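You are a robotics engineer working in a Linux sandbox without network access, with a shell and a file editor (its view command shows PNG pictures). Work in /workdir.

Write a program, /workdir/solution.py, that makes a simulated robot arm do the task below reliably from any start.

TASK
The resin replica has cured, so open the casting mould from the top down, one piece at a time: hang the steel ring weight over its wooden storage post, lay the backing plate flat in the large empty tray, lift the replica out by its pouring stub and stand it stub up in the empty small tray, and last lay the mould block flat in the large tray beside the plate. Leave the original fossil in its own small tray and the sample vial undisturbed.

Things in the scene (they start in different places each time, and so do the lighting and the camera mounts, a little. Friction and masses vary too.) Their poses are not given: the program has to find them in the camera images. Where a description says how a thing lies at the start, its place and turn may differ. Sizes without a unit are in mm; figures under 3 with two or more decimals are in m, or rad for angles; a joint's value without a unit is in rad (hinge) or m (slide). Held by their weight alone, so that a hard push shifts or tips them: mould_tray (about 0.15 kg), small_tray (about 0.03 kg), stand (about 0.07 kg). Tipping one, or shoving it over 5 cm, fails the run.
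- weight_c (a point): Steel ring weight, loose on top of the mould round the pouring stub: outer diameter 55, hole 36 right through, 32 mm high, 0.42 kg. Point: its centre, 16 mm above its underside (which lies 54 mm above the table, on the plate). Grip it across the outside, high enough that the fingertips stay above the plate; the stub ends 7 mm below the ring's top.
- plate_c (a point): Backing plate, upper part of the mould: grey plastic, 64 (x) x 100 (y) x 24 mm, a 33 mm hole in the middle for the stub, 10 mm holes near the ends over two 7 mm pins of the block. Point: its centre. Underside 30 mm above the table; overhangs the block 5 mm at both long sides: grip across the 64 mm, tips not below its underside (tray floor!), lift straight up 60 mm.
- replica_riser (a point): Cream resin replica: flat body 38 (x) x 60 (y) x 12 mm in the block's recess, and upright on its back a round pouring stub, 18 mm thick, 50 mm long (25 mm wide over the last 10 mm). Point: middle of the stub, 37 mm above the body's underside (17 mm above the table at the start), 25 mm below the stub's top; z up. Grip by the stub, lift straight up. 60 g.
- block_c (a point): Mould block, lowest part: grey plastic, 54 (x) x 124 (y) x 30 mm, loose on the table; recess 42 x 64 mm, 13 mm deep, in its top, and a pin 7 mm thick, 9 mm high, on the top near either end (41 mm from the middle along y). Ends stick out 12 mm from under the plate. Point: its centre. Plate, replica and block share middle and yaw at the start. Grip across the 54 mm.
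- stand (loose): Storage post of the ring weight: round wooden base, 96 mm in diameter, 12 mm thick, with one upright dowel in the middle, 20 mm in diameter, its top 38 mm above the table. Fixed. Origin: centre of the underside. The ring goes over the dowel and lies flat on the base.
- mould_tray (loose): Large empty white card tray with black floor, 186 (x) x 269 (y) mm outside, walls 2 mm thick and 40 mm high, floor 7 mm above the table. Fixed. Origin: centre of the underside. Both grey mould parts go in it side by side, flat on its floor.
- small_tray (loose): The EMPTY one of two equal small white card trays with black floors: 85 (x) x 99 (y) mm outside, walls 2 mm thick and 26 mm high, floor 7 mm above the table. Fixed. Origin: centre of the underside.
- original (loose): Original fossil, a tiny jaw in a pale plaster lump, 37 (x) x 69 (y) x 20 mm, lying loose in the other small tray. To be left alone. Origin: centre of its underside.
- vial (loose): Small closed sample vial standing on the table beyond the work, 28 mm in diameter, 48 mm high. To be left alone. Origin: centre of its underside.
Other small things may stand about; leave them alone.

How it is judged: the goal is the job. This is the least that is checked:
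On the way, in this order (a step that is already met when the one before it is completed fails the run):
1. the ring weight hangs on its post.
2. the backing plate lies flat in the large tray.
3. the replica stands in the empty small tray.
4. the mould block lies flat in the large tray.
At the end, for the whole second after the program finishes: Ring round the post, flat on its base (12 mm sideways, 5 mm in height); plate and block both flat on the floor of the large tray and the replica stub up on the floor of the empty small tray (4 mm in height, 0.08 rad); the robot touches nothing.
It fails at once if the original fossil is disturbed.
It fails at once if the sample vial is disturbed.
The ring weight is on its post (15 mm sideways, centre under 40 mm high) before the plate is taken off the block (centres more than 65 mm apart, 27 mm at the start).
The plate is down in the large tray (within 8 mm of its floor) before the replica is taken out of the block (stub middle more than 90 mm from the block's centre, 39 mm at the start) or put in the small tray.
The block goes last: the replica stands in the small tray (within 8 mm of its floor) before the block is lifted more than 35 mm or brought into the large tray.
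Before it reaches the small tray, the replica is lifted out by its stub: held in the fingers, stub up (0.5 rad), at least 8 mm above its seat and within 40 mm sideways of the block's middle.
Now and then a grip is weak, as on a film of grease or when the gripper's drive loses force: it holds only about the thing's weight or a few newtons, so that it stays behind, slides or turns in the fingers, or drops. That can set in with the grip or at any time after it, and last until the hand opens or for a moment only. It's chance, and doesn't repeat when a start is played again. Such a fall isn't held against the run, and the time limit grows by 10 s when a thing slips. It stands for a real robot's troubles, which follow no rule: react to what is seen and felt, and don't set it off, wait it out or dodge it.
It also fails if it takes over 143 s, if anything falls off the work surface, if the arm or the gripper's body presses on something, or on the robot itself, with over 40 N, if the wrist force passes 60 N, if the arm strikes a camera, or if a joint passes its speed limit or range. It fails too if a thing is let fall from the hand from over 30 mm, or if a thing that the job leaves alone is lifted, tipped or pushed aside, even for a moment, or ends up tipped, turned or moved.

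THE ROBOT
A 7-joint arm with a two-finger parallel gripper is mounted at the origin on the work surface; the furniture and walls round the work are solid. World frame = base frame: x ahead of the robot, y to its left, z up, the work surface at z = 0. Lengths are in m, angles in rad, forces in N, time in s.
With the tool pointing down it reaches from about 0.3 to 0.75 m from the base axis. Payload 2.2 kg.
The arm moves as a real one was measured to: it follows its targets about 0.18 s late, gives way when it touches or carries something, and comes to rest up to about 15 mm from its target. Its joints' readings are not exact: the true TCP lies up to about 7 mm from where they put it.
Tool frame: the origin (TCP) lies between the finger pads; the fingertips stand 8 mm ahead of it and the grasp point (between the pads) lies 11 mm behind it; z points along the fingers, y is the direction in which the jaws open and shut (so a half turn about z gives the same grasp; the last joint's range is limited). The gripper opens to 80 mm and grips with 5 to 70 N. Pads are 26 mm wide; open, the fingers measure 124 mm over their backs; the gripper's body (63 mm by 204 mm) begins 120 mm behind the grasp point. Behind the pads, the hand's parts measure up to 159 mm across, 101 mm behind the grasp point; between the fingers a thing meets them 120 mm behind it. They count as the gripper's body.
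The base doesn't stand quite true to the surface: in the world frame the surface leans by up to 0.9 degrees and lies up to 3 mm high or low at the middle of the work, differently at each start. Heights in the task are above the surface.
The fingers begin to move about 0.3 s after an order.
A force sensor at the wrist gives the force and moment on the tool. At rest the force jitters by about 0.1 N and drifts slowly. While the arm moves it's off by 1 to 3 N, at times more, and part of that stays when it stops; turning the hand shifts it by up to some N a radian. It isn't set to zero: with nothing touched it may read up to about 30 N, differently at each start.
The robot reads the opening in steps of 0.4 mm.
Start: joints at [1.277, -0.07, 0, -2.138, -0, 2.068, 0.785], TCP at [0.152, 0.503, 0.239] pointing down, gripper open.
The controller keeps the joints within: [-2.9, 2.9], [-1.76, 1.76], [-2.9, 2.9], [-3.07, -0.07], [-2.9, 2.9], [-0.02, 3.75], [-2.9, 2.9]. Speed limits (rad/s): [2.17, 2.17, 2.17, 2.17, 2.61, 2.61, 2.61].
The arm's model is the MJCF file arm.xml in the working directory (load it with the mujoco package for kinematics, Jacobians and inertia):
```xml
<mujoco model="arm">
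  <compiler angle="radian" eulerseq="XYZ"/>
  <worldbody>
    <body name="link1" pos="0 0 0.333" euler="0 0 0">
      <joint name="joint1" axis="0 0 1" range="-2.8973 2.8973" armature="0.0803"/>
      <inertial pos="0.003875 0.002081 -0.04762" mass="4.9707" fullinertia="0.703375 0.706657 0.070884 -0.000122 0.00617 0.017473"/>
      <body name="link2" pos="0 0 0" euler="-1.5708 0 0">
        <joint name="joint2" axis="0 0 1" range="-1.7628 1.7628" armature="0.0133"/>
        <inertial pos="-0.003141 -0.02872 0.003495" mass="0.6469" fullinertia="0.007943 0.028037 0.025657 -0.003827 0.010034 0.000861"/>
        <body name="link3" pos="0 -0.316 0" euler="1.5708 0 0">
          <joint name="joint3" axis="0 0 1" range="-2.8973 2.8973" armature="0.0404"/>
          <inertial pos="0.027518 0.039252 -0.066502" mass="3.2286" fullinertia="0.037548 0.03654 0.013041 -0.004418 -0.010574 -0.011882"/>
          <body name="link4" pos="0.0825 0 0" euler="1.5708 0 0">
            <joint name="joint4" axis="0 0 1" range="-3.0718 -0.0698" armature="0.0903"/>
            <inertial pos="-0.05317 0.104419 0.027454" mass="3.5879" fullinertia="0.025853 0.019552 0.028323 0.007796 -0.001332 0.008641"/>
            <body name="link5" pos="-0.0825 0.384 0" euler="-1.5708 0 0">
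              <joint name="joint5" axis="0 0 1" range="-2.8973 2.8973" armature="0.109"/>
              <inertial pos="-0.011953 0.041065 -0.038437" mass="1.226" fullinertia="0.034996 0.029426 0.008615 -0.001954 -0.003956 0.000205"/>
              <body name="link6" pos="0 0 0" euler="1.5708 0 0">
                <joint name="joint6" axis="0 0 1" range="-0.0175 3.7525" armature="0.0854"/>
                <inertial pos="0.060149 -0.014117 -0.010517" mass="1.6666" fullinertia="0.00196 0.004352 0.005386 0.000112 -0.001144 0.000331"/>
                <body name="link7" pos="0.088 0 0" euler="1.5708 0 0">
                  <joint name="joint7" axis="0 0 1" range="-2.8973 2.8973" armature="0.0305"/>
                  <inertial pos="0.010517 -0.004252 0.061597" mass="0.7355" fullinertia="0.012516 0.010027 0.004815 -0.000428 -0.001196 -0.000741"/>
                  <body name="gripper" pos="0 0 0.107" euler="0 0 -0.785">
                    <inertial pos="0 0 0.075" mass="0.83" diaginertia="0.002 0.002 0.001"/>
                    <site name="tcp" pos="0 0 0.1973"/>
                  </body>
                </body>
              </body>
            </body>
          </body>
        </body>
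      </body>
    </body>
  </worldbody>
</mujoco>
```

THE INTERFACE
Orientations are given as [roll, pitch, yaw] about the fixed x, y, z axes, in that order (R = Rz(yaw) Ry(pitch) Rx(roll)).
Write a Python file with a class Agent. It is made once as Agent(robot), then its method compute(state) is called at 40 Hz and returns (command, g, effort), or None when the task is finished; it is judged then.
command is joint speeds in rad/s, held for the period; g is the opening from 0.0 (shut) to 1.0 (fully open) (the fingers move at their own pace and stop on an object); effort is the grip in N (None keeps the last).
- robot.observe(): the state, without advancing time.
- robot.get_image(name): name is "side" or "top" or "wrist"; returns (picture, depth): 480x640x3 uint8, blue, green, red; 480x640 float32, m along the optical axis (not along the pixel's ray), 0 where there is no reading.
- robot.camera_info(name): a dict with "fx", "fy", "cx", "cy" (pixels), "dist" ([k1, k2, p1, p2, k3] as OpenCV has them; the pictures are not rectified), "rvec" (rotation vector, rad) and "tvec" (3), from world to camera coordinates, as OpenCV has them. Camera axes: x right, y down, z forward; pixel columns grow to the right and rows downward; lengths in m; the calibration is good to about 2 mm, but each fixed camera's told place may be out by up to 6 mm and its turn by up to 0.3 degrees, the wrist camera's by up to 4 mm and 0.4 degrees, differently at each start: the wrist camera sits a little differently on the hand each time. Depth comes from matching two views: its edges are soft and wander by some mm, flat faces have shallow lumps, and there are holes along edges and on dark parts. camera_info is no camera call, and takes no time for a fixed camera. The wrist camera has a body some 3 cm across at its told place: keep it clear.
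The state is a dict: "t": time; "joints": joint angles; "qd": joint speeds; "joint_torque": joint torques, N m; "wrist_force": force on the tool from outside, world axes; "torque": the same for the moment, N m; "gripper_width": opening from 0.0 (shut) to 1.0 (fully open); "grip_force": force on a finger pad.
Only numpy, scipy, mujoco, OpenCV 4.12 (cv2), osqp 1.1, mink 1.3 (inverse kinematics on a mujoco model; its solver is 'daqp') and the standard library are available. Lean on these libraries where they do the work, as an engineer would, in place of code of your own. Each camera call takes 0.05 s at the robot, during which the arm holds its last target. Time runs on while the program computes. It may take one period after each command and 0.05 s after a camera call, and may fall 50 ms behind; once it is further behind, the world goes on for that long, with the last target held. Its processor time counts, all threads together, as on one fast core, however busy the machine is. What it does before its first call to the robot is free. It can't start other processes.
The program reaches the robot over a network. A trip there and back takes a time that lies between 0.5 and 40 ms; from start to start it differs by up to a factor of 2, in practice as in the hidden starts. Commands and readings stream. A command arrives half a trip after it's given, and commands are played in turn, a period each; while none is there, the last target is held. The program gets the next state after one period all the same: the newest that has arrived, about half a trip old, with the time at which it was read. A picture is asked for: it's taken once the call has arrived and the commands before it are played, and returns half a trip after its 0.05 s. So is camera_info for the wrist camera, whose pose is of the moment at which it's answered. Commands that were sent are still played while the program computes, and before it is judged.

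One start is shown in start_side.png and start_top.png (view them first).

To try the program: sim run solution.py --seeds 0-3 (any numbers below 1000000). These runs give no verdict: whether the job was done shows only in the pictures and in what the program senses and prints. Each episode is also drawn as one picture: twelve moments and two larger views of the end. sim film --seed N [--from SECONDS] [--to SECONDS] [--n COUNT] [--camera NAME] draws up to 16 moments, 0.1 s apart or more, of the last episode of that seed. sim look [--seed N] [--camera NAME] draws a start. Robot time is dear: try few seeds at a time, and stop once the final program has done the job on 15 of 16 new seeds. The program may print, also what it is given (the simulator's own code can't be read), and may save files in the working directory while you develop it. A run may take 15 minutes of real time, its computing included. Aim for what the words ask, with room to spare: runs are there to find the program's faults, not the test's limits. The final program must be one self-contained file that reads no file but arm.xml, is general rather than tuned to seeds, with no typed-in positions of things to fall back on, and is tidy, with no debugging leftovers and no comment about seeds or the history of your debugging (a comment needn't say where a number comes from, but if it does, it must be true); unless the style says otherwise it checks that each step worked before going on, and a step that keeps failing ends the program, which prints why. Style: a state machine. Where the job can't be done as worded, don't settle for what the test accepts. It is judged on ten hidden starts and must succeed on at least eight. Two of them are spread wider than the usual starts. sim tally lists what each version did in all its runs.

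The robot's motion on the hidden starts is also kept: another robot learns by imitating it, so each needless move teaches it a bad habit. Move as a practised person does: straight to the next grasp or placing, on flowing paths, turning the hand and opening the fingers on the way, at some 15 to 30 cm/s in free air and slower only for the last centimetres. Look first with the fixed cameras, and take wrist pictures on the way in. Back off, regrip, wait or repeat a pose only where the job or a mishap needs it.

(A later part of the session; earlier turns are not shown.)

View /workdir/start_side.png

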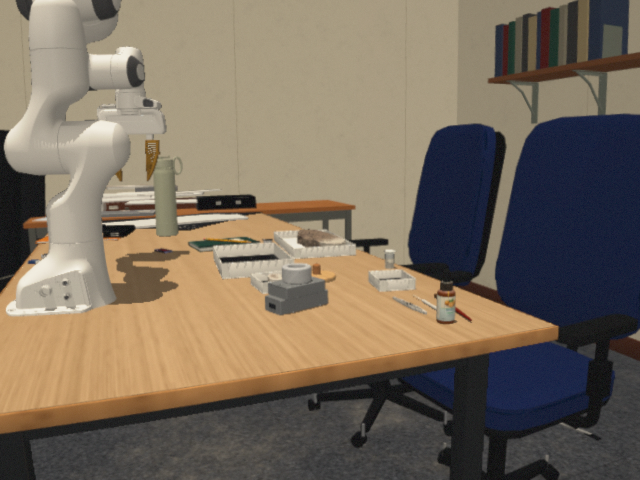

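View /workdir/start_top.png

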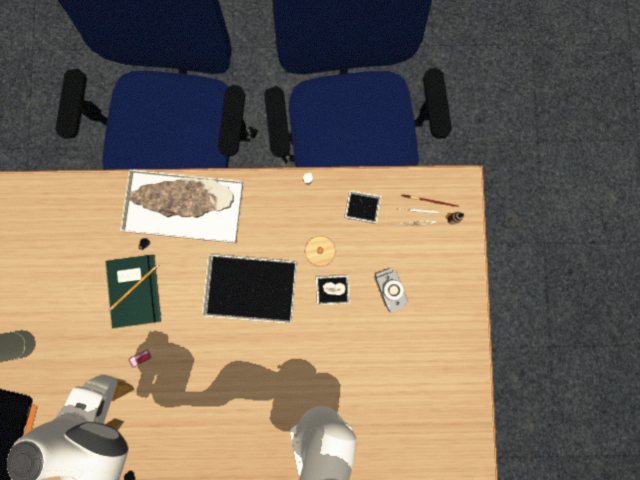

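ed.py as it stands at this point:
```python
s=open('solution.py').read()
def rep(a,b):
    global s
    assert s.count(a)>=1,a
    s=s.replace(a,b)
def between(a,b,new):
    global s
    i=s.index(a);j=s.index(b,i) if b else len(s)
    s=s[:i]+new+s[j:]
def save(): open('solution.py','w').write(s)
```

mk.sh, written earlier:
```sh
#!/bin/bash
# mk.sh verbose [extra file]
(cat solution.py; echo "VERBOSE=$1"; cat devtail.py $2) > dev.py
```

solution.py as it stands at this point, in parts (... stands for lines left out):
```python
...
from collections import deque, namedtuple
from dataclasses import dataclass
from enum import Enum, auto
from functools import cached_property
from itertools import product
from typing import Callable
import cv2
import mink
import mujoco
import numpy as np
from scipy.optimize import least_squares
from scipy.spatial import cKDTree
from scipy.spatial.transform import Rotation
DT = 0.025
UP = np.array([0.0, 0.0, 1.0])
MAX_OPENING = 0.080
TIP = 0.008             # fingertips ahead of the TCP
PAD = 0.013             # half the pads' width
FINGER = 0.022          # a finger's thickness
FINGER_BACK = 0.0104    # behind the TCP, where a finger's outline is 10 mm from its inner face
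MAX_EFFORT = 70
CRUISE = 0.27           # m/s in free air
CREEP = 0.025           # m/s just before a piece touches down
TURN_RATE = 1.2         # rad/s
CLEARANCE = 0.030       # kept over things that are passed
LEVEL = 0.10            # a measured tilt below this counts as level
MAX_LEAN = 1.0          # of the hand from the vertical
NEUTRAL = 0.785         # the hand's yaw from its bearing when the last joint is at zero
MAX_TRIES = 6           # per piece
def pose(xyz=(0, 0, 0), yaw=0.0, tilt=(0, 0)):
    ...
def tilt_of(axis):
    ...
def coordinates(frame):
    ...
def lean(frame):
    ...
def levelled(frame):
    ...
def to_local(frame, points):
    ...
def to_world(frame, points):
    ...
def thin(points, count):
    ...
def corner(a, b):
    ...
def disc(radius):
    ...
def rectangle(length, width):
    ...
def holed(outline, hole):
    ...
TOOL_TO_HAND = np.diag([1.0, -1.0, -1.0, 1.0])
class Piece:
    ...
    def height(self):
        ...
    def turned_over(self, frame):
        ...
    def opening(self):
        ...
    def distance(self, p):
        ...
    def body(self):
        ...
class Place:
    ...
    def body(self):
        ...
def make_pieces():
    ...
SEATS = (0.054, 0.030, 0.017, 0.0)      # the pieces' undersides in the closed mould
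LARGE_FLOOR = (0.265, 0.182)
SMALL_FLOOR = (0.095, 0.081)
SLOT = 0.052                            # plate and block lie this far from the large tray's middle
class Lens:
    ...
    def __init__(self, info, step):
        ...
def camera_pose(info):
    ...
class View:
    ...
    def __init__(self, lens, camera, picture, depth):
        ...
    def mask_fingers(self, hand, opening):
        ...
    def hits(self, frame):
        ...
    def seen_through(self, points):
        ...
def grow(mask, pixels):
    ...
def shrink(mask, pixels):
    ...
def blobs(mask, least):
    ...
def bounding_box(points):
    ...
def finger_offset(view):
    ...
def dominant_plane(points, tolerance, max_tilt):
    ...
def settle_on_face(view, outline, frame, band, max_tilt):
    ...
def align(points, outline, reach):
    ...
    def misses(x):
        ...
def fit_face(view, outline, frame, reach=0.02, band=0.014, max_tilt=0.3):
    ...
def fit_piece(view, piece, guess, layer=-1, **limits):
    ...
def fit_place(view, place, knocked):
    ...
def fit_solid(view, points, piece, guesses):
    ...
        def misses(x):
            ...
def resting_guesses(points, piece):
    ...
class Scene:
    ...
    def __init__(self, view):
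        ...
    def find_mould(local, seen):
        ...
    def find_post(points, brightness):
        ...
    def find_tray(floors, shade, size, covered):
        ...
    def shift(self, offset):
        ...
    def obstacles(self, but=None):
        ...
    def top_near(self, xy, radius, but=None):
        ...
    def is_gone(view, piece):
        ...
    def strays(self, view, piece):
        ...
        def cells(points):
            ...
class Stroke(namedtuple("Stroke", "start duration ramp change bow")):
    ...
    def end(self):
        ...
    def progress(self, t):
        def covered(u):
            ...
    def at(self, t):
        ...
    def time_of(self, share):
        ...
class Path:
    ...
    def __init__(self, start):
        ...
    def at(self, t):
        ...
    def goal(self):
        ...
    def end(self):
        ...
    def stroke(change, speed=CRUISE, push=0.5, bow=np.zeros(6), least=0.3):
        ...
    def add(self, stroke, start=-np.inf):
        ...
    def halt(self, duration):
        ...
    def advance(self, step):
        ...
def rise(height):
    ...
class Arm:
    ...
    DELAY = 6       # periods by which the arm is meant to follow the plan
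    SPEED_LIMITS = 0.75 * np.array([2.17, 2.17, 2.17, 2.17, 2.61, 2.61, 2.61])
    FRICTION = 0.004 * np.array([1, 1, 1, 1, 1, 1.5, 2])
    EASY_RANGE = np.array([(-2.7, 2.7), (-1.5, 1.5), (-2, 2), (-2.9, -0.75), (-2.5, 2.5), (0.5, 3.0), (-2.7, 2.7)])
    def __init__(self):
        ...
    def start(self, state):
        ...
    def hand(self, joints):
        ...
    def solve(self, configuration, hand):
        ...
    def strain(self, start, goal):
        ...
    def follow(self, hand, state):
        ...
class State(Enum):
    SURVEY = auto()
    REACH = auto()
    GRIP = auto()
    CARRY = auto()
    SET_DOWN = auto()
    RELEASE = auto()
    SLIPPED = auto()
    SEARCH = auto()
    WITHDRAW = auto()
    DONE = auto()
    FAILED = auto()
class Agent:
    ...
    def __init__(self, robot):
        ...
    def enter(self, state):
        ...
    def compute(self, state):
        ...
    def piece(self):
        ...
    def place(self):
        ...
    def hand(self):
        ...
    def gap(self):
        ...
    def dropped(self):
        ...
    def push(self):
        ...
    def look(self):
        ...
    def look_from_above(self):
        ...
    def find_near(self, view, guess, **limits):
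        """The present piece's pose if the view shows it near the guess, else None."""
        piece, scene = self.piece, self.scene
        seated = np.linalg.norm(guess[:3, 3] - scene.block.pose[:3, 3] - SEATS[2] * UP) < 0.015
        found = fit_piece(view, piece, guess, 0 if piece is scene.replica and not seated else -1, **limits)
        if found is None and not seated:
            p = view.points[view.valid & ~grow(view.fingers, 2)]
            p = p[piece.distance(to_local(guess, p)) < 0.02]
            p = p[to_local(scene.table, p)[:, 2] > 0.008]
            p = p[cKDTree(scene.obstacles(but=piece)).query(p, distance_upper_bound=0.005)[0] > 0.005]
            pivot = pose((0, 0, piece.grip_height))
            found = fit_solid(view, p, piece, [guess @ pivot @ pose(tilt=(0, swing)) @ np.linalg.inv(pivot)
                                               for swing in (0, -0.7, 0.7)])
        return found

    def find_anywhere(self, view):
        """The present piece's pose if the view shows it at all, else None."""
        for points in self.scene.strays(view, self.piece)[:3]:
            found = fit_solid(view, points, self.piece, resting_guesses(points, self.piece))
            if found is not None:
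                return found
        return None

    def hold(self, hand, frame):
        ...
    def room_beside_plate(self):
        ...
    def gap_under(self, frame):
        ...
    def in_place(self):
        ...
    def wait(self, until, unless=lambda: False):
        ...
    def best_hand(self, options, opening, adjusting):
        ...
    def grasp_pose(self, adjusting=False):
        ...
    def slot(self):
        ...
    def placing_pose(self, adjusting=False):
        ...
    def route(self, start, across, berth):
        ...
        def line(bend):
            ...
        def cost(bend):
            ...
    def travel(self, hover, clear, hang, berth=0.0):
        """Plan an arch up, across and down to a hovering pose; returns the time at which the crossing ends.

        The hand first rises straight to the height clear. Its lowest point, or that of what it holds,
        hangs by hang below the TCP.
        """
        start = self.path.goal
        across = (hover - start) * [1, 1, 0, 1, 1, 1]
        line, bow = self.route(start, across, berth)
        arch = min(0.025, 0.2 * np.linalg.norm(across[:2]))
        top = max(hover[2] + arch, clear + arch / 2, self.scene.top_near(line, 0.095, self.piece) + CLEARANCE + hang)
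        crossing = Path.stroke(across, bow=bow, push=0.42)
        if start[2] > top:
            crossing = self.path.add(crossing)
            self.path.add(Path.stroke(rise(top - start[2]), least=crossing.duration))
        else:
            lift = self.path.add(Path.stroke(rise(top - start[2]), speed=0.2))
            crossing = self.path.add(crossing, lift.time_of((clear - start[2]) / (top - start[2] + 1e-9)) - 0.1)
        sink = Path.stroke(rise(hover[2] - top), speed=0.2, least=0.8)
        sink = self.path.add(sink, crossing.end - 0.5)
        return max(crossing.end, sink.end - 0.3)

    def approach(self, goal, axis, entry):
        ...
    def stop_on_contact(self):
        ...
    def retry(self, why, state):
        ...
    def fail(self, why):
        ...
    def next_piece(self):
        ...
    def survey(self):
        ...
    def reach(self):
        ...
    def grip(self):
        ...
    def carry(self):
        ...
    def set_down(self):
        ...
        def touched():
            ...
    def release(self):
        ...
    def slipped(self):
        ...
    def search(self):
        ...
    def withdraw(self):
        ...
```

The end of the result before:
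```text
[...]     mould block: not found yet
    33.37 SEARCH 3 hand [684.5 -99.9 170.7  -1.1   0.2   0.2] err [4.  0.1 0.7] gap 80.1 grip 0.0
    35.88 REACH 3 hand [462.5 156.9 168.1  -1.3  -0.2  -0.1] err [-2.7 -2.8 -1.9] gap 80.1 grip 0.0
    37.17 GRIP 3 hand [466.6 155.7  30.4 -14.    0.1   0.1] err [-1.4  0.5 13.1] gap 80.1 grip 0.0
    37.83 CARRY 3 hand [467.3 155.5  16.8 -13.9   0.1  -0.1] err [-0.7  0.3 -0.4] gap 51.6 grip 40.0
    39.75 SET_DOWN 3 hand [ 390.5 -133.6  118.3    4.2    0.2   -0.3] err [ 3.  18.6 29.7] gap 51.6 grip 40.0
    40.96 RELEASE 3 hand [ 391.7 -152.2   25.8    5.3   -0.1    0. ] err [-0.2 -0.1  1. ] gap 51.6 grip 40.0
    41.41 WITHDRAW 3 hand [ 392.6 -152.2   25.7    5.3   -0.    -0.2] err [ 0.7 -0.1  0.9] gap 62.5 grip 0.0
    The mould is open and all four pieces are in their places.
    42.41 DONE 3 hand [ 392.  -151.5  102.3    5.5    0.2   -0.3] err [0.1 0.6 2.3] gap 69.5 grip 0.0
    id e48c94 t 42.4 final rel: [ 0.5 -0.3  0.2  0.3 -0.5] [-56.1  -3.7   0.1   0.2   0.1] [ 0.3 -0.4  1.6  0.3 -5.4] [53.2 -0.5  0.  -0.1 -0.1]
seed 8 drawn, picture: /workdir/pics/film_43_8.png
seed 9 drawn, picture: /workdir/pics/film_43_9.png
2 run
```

```bash
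cd /workdir; cat > rp.py <<'E'
import solution as S,pickle,glob,numpy as np,time
np.set_printoptions(precision=1,suppress=True,linewidth=170)
pc=S.make_pieces()[2]
def c(f): x=S.coordinates(f);return np.r_[x[:3]*1e3,np.degrees(x[3:])]
for f in sorted(glob.glob('data/run_*.pkl')):
    r=pickle.load(open(f,'rb'));L=S.Lens(r['infos']['wrist'],2)
    for p in r['pics']:
        if p['n']=='wrist' and p['step']==2 and p['state'] in('SET_DOWN','RELEASE') and S.lean(p['hand'])<.05:
            v=S.View(L,p['cam'],p['im'],p['dep']);v.mask_fingers(p['hand'],p['gap']);H=np.linalg.inv(p['hand'])
            a=S.fit_piece(v,pc,p['hand']@S.pose((0,0,-.034)),0,reach=.01)
            if a is None: print(f,None);continue
            t=time.process_time();q=v.points[v.valid&~S.grow(v.fingers,2)];q=q[pc.distance(S.to_local(a,q))<.006];b=S.fit_solid(v,q,pc,[a]);t=time.process_time()-t
            print(f[9:15],p['state'][:3],c(H@a),None if b is None else c(H@b),int(t*1e3))
E
OMP_NUM_THREADS=1 python rp.py
```

```text
26850f SET [ -3.1   0.5 -31.5  -0.6   0.5   2.6] [ -3.6   0.9 -32.6  -0.6   0.3  -0.9] 10
26850f REL [ -4.2  -0.6 -33.   -0.4  -1.4   3. ] [ -3.7  -0.5 -33.7  -0.5  -1.6   0.1] 10
6376a4 SET [  1.2   0.2 -33.9  -0.5   0.1   2. ] [  0.8   0.4 -34.1  -1.1   0.5   1.3] 8
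6376a4 SET [  1.3   0.1 -33.7   0.   -0.1   2.7] [  0.9   0.5 -34.2   0.6   0.    1.3] 8
6376a4 SET [  1.3   0.2 -33.8  -0.2  -0.1   2.4] [  1.    1.  -34.1  -0.7  -0.7   1.2] 9
6376a4 REL [  1.4  -0.9 -33.3  -0.2  -0.4   1.7] [  2.1  -0.8 -33.7   0.4  -0.6  -0.1] 9
6ea76b SET [  0.3  -0.2 -32.8   0.6  -0.2   1.6] [ -0.4   0.  -33.    0.1  -0.1   0.3] 8
6ea76b REL [ -0.1  -1.1 -32.6  -0.2  -1.    1.8] [  0.2  -0.4 -32.9  -2.3  -1.3  -0.3] 9
data/run_a98903.pkl None
ba0cb6 SET [  1.5   0.9 -33.6   0.    0.7   0.8] [  0.8   1.6 -33.5   0.4   0.1   1. ] 8
e48c94 SET [ -3.9  -0.1 -31.    0.5   0.2   3.5] [ -4.4   0.5 -32.1  -0.5   0.1   0.3] 8
e48c94 SET [ -3.9  -0.2 -31.   -0.1   0.3   3.5] [ -4.5   0.3 -32.    0.3  -1.2   0.3] 9
e48c94 SET [ -3.9  -0.5 -31.2   1.3   0.2   3. ] [ -4.6   0.5 -32.    1.2  -0.4   0.4] 8
e48c94 REL [ -3.3  -1.  -31.3   1.6  -0.2   1.9] [ -2.9  -0.6 -32.2  -4.4  -1.2  -1.5] 9
```

```bash
cd /workdir; cat > e4.py <<'E'
from ed import *
between("        found = fit_piece(view, piece, guess, 0 if","    def find_anywhere",'''        by_body = piece is scene.replica and not seated     # in the recess, the replica's body has no visible edge
        found = fit_piece(view, piece, guess, 0 if by_body else -1, **limits)
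        if seated or (found is not None and not by_body):
            return found
        p = view.points[view.valid & ~grow(view.fingers, 2)]
        if found is not None:       # the stub tells its tilt better than the small face does
            better = fit_solid(view, p[piece.distance(to_local(found, p)) < 0.006], piece, [found])
            return found if better is None else better
        p = p[(piece.distance(to_local(guess, p)) < 0.02) & (to_local(scene.table, p)[:, 2] > 0.008)]
        p = p[cKDTree(scene.obstacles(but=piece)).query(p, distance_upper_bound=0.005)[0] > 0.005]
        pivot = pose((0, 0, piece.grip_height))
        return fit_solid(view, p, piece, [guess @ pivot @ pose(tilt=(0, swing)) @ np.linalg.inv(pivot)
                                          for swing in (0, -0.7, 0.7)])

''')
rep("""        seated = np.linalg.norm(guess[:3, 3] - scene.block.pose[:3, 3] - SEATS[2] * UP) < 0.015
""","""        seated = (piece is scene.replica and lean(guess) < LEVEL
                  and np.linalg.norm(guess[:3, 3] - scene.block.pose[:3, 3] - SEATS[2] * UP) < 0.015)
""")
rep("            self.path.add(Path.stroke(rise(top - start[2]), least=crossing.duration))","            lift = self.path.add(Path.stroke(rise(top - start[2]), least=crossing.duration))")
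rep("return max(crossing.end, sink.end - 0.3)","return max(crossing.end, sink.end - 0.3, lift.end + 0.2 * (top > start[2]))")
rep("""        crossing = Path.stroke(across, bow=bow, push=0.42)
        if start[2] > top:
            crossing = self.path.add(crossing)
            lift = self.path.add(Path.stroke(rise(top - start[2]), least=crossing.duration))
        else:
            lift = self.path.add(Path.stroke(rise(top - start[2]), speed=0.2))
            crossing = self.path.add(crossing, lift.time_of((clear - start[2]) / (top - start[2] + 1e-9)) - 0.1)
""","""        crossing = Path.stroke(across, bow=bow, push=0.42)
        if start[2] >= top:
            crossing = self.path.add(crossing)
            risen = self.path.t
            self.path.add(Path.stroke(rise(top - start[2]), least=crossing.duration))
        else:
            lift = self.path.add(Path.stroke(rise(top - start[2]), speed=0.2))
            crossing = self.path.add(crossing, lift.time_of((clear - start[2]) / (top - start[2])) - 0.1)
            risen = lift.end
""")
rep("lift.end + 0.2 * (top > start[2]))","risen + 0.2)")
save()
E
python e4.py; sed -i "s/^STEPS.*/STEPS=(0,1,2);FR=(.2,.75)/" inj.py; ./mk.sh 0 inj.py; sim run dev.py --seeds 10-12 | cut -c1-170 | grep -v -e " GRIP " -e " CARRY " -e " RELEASE " -e fit_piece
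```

```text
seed 10: ran (17.08 s, 0.43 s of it while the program computed)
  peaks (forces smoothed over 0.04 s; joint_speed as a share of its limit): {'wrist_N': 16.94, 'joint_speed': 0.36}
  printed:
    INJECT 0 0.56
    ring weight: slipped out of the fingers
    7.83 SEARCH 0 hand [631.5 -69.4 130.6   3.6  -0.   -0.5] err [-36.5 -73.6   4.1] gap 43.0 grip 0.0
        solid 823 3 None 28ms
        solid 1016 19 [599.4 -99.4  11.7 -89.2  -0.4  -0.5] 132ms
    9.28 REACH 0 hand [623.9 -76.  169.5   3.7  -0.3   0.1] err [-1.1 -0.  -0.5] gap 80.1 grip 0.0
    12.68 SET_DOWN 0 hand [669.1  25.3 110.2   1.1   0.2   0.1] err [-10.8 -13.   20.1] gap 52.7 grip 49.7
    ring weight: did not come down on the floor of its place
    14.42 SET_DOWN 0 hand [682.8  35.   93.5   0.8  -0.1  -0.3] err [ 2.8 -1.5  3.1] gap 52.7 grip 49.8
        fit_place storage post None 4ms
    ring weight: the storage post is not seen
    14.92 SET_DOWN 0 hand [677.5  35.8  90.6   0.8  -0.1   0.3] err [-2.5 -0.7  0.2] gap 52.7 grip 49.8
        fit_place storage post None 14ms
    ring weight: the storage post is not seen
    15.18 SET_DOWN 0 hand [678.2  35.9  90.8   0.9  -0.1   0.2] err [-1.9 -0.6  0.4] gap 52.7 grip 49.8
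        fit_place storage post None 12ms
    ring weight: the storage post is not seen
    15.43 SET_DOWN 0 hand [678.6  35.8  90.9   0.9  -0.1   0.1] err [-1.4 -0.6  0.5] gap 52.7 grip 49.8
        fit_place storage post None 12ms
    ring weight: the storage post is not seen
    Giving up: 6 tries with the ring weight failed.
    15.68 FAILED 0 hand [678.9  35.8  90.8   0.9  -0.2   0.1] err [-1.1 -0.7  0.4] gap 52.7 grip 49.8
    id 1b2b06 t 15.7 final rel: [ 4.5 -0.3 30.8 -0.2 -2.8] [-704.3 -144.    13.7   -0.     0. ] [-283.5  117.6    8.1    0.4   -0.4] [-704.  -143.7  -16.3   -0.     0. ]
seed 11: ran (51.39 s, 1.99 s of it while the program computed)
  peaks (forces smoothed over 0.04 s; joint_speed as a share of its limit): {'wrist_N': 21.71, 'joint_speed': 0.58}
  printed:
    INJECT 0 0.24
    ring weight: slipped out of the fingers
    6.53 SEARCH 0 hand [ 494.3 -330.9  129.8   75.4    0.2   -0.5] err [-31.4 -57.4   5.6] gap 43.0 grip 0.0
        solid 37 3 None 0ms
        solid 1247 19 [ 473.6 -358.4   56.2   38.6   -1.5   -1.2] 144ms
    7.85 REACH 0 hand [ 490.3 -334.5  169.2   74.8    0.1    0.2] err [-1.8  1.2 -0.8] gap 80.1 grip 0.0
    11.24 SET_DOWN 0 hand [ 547.7 -222.8  121.    68.7    0.2    0.2] err [-13.  -12.9  37.6] gap 51.2 grip 50.0
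    INJECT 1 0.65
    backing plate: slipped out of the fingers
    18.85 SEARCH 1 hand [477.2 176.5 126.1   9.   -0.3  -0.1] err [ 50.  -67.4   0.5] gap 53.1 grip 0.0
        solid 1848 3 None 20ms
        solid 2825 19 [498.4 118.5   0.3  34.3  -1.1  -1.3] 147ms
    20.30 REACH 1 hand [480.4 170.2 169.4  -0.1  -0.1   0.2] err [-0.7 -0.6 -0.6] gap 80.1 grip 0.0
    24.48 SET_DOWN 1 hand [378.2 278.5 100.2  -4.   -0.2  -0. ] err [  7.9 -15.3  22.5] gap 61.3 grip 40.0
    INJECT 2 0.24
    replica: slipped out of the fingers
    31.97 SEARCH 2 hand [ 514.5 -272.3  115.2   79.5    0.3    0.2] err [-24.  -74.6  -0.6] gap 7.0 grip 0.0
        solid 10 3 None 0ms
        solid 518 19 None 152ms
        solid 345 19 [ 576.1 -356.4   24.     4.6   -5.7   99.5] 191ms
    33.39 REACH 2 hand [ 511.4 -279.7  169.3   83.5   -0.2    0.4] err [-1.4  0.  -0.7] gap 80.1 grip 0.0
        solid 3638 3 None 20ms
    replica: not seen where it was expected
    35.81 SEARCH 2 hand [ 568.5 -335.2   56.     5.3    2.6   28.5] err [-67.7  17.7 -37.9] gap 44.1 grip 4.3
        solid 440 3 None 44ms
        solid 868 19 [ 619.4 -401.    35.4   74.6 -106.7   27.3] 164ms
    38.09 REACH 2 hand [ 615.9 -380.7  177.     3.3    5.6    8.8] err [ 39.7 -24.3   7. ] gap 80.1 grip 0.0
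        solid 1055 3 [ 620.6 -399.5   35.1   74.3 -107.    27. ] 20ms
    replica: the fingers ran into something
    40.93 SEARCH 2 hand [ 653.3 -386.1   64.8   76.7    7.5    3.7] err [ 25.1 -16.7   1. ] gap 44.1 grip 13.3
        solid 959 3 [ 620.1 -399.7   35.4   72.4 -106.5   29.4] 20ms
    42.43 REACH 2 hand [ 629.9 -406.3  175.1   75.5    3.3    4.9] err [ 24.5 -16.6   5.1] gap 80.1 grip 0.0
        solid 1001 3 [ 620.3 -398.9   34.    72.1 -105.8   31.1] 24ms
    replica: the fingers ran into something
    43.86 SEARCH 2 hand [ 652.9 -385.6   63.7   73.9    7.5    4. ] err [ 23.8 -16.6   1. ] gap 44.1 grip 11.9
        solid 951 3 [ 620.1 -401.2   35.5   75.5 -106.7   21.8] 24ms
    45.36 REACH 2 hand [ 629.9 -405.4  173.6   73.4    3.4    5. ] err [ 24.3 -16.    3.6] gap 80.1 grip 0.0
        solid 1059 3 [ 619.7 -400.9   35.3   76.4 -106.8   22.1] 20ms
    replica: the fingers ran into something
    46.88 SEARCH 2 hand [ 648.9 -386.6   64.5   78.8    8.7    3.9] err [ 23.  -16.2   1. ] gap 44.1 grip 15.8
        solid 976 3 [ 620.1 -401.    35.5   72.4 -106.9   26.7] 20ms
    48.46 REACH 2 hand [ 628.6 -406.3  174.2   78.3    3.3    5.1] err [ 24.1 -15.2   4.2] gap 80.1 grip 0.0
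        solid 1032 3 [ 620.  -400.4   35.2   73.  -106.6   27. ] 24ms
    replica: the fingers ran into something
    Giving up: 6 tries with the replica failed.
    49.98 FAILED 2 hand [ 650.4 -388.    63.9   75.9    7.8    4. ] err [ 22.7 -17.7   1. ] gap 44.1 grip 14.1
    id 6e4aa6 t 50.0 final rel: [ 1.9  0.8  0.3 -0.2  0.2] [52.8 -0.6  0.2  0.1 -0.1] [-395.3   15.7   27.8   34.3  104.5] [-591.5 -204.1  -11.8    1.2   -0.5]
seed 12: ran (44.36 s, 0.87 s of it while the program computed)
  peaks (forces smoothed over 0.04 s; joint_speed as a share of its limit): {'wrist_N': 9.29, 'joint_speed': 0.37}
  printed:
    INJECT 0 0.21
    ring weight: slipped out of the fingers
    3.90 REACH 0 hand [449.4 407.6  99.8   0.7   0.6   0. ] err [ -4.2   9.8 -40.6] gap 40.6 grip 0.0
    8.03 SET_DOWN 0 hand [640.6 102.4 119.3   1.    0.   -0.1] err [-12.7  12.8  32.6] gap 50.0 grip 49.9
    INJECT 1 0.22
    backing plate: slipped out of the fingers
    14.62 SEARCH 1 hand [455.7 285.8 131.7  -4.3  -0.3   0.1] err [ 2.2 80.2  1.5] gap 51.6 grip 0.0
        solid 1861 3 [469.6 334.1   2.2   2.6  -0.7  -1.5] 24ms
    16.04 REACH 1 hand [455.2 293.  168.9  -4.2   0.    0.3] err [-0.4  0.5 -1.1] gap 80.1 grip 0.0
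    21.45 SET_DOWN 1 hand [ 465.8 -348.2  126.9   -5.4   -0.1    0.1] err [-0.1 17.8 30. ] gap 56.6 grip 70.0
    INJECT 2 0.65
    replica: slipped out of the fingers
    30.41 SEARCH 2 hand [476.4  59.5 118.6 -83.6   0.2  -0.1] err [-4.6 32.7 12.1] gap 5.9 grip 0.0
        solid 386 3 None 20ms
        solid 1054 19 [ 470.5  101.4   35.1  -84.  -113.9  -12. ] 147ms
    31.51 REACH 2 hand [474.5  65.3 171.6 -90.8   0.3  -0.2] err [-2.2  1.   1.6] gap 77.3 grip 0.0
        solid 1264 3 [ 471.7  107.5   35.3  -84.8 -113.   -11.3] 24ms
    40.82 SET_DOWN 2 hand [479.8  31.1 119.4  97.   54.6   6.2] err [ 0.5  2.2 18.8] gap 13.7 grip 30.0
        solid 1012 3 [480.8  23.   86.1 -58.2 -13.7  -1.9] 22ms
        fit_place empty small tray None 20ms
    replica: the empty small tray is not seen
    41.62 SET_DOWN 2 hand [480.1  29.1 100.5  96.9  57.1   6.6] err [ 0.9  0.3 -0.1] gap 13.7 grip 30.0
        solid 1030 3 [480.3  22.5  67.2 -59.  -11.5  -0.8] 20ms
        fit_place empty small tray None 22ms
    replica: the empty small tray is not seen
    41.95 SET_DOWN 2 hand [480.9  29.  100.5  96.8  57.2   6.4] err [ 1.6  0.1 -0. ] gap 13.7 grip 30.0
        solid 1004 3 [481.1  23.   67.1 -59.4 -10.9  -0.9] 20ms
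        fit_place empty small tray None 20ms
    replica: the empty small tray is not seen
    42.27 SET_DOWN 2 hand [481.5  29.2 100.6  96.8  57.2   6.3] err [2.2 0.3 0. ] gap 13.7 grip 30.0
        solid 1030 3 [482.3  22.9  67.3 -57.3 -11.1  -2. ] 20ms
        fit_place empty small tray None 24ms
    replica: the empty small tray is not seen
    42.62 SET_DOWN 2 hand [482.   29.2 100.8  96.8  57.3   6.2] err [2.7 0.3 0.2] gap 13.7 grip 30.0
        solid 1029 3 [482.2  23.1  67.5 -59.1 -10.9  -1.3] 24ms
        fit_place empty small tray None 21ms
    replica: the empty small tray is not seen
    Giving up: 6 tries with the replica failed.
    42.95 FAILED 2 hand [482.1  29.2 100.7  96.9  57.3   6.2] err [2.9 0.4 0.1] gap 13.7 grip 30.0
    id ca7f24 t 43.0 final rel: [ 1.7  0.4 -0.2  0.2  0.1] [-52.   -0.6   0.   -0.   -0.2] [ 85.5  -1.2  25.4  -0.5 112.5] [714.   84.    3.9   0.8  -1.1]
seed 10 drawn, picture: /workdir/pics/film_46_10.png
seed 11 drawn, picture: /workdir/pics/film_46_11.png
seed 12 drawn, picture: /workdir/pics/film_46_12.png
3 run
```

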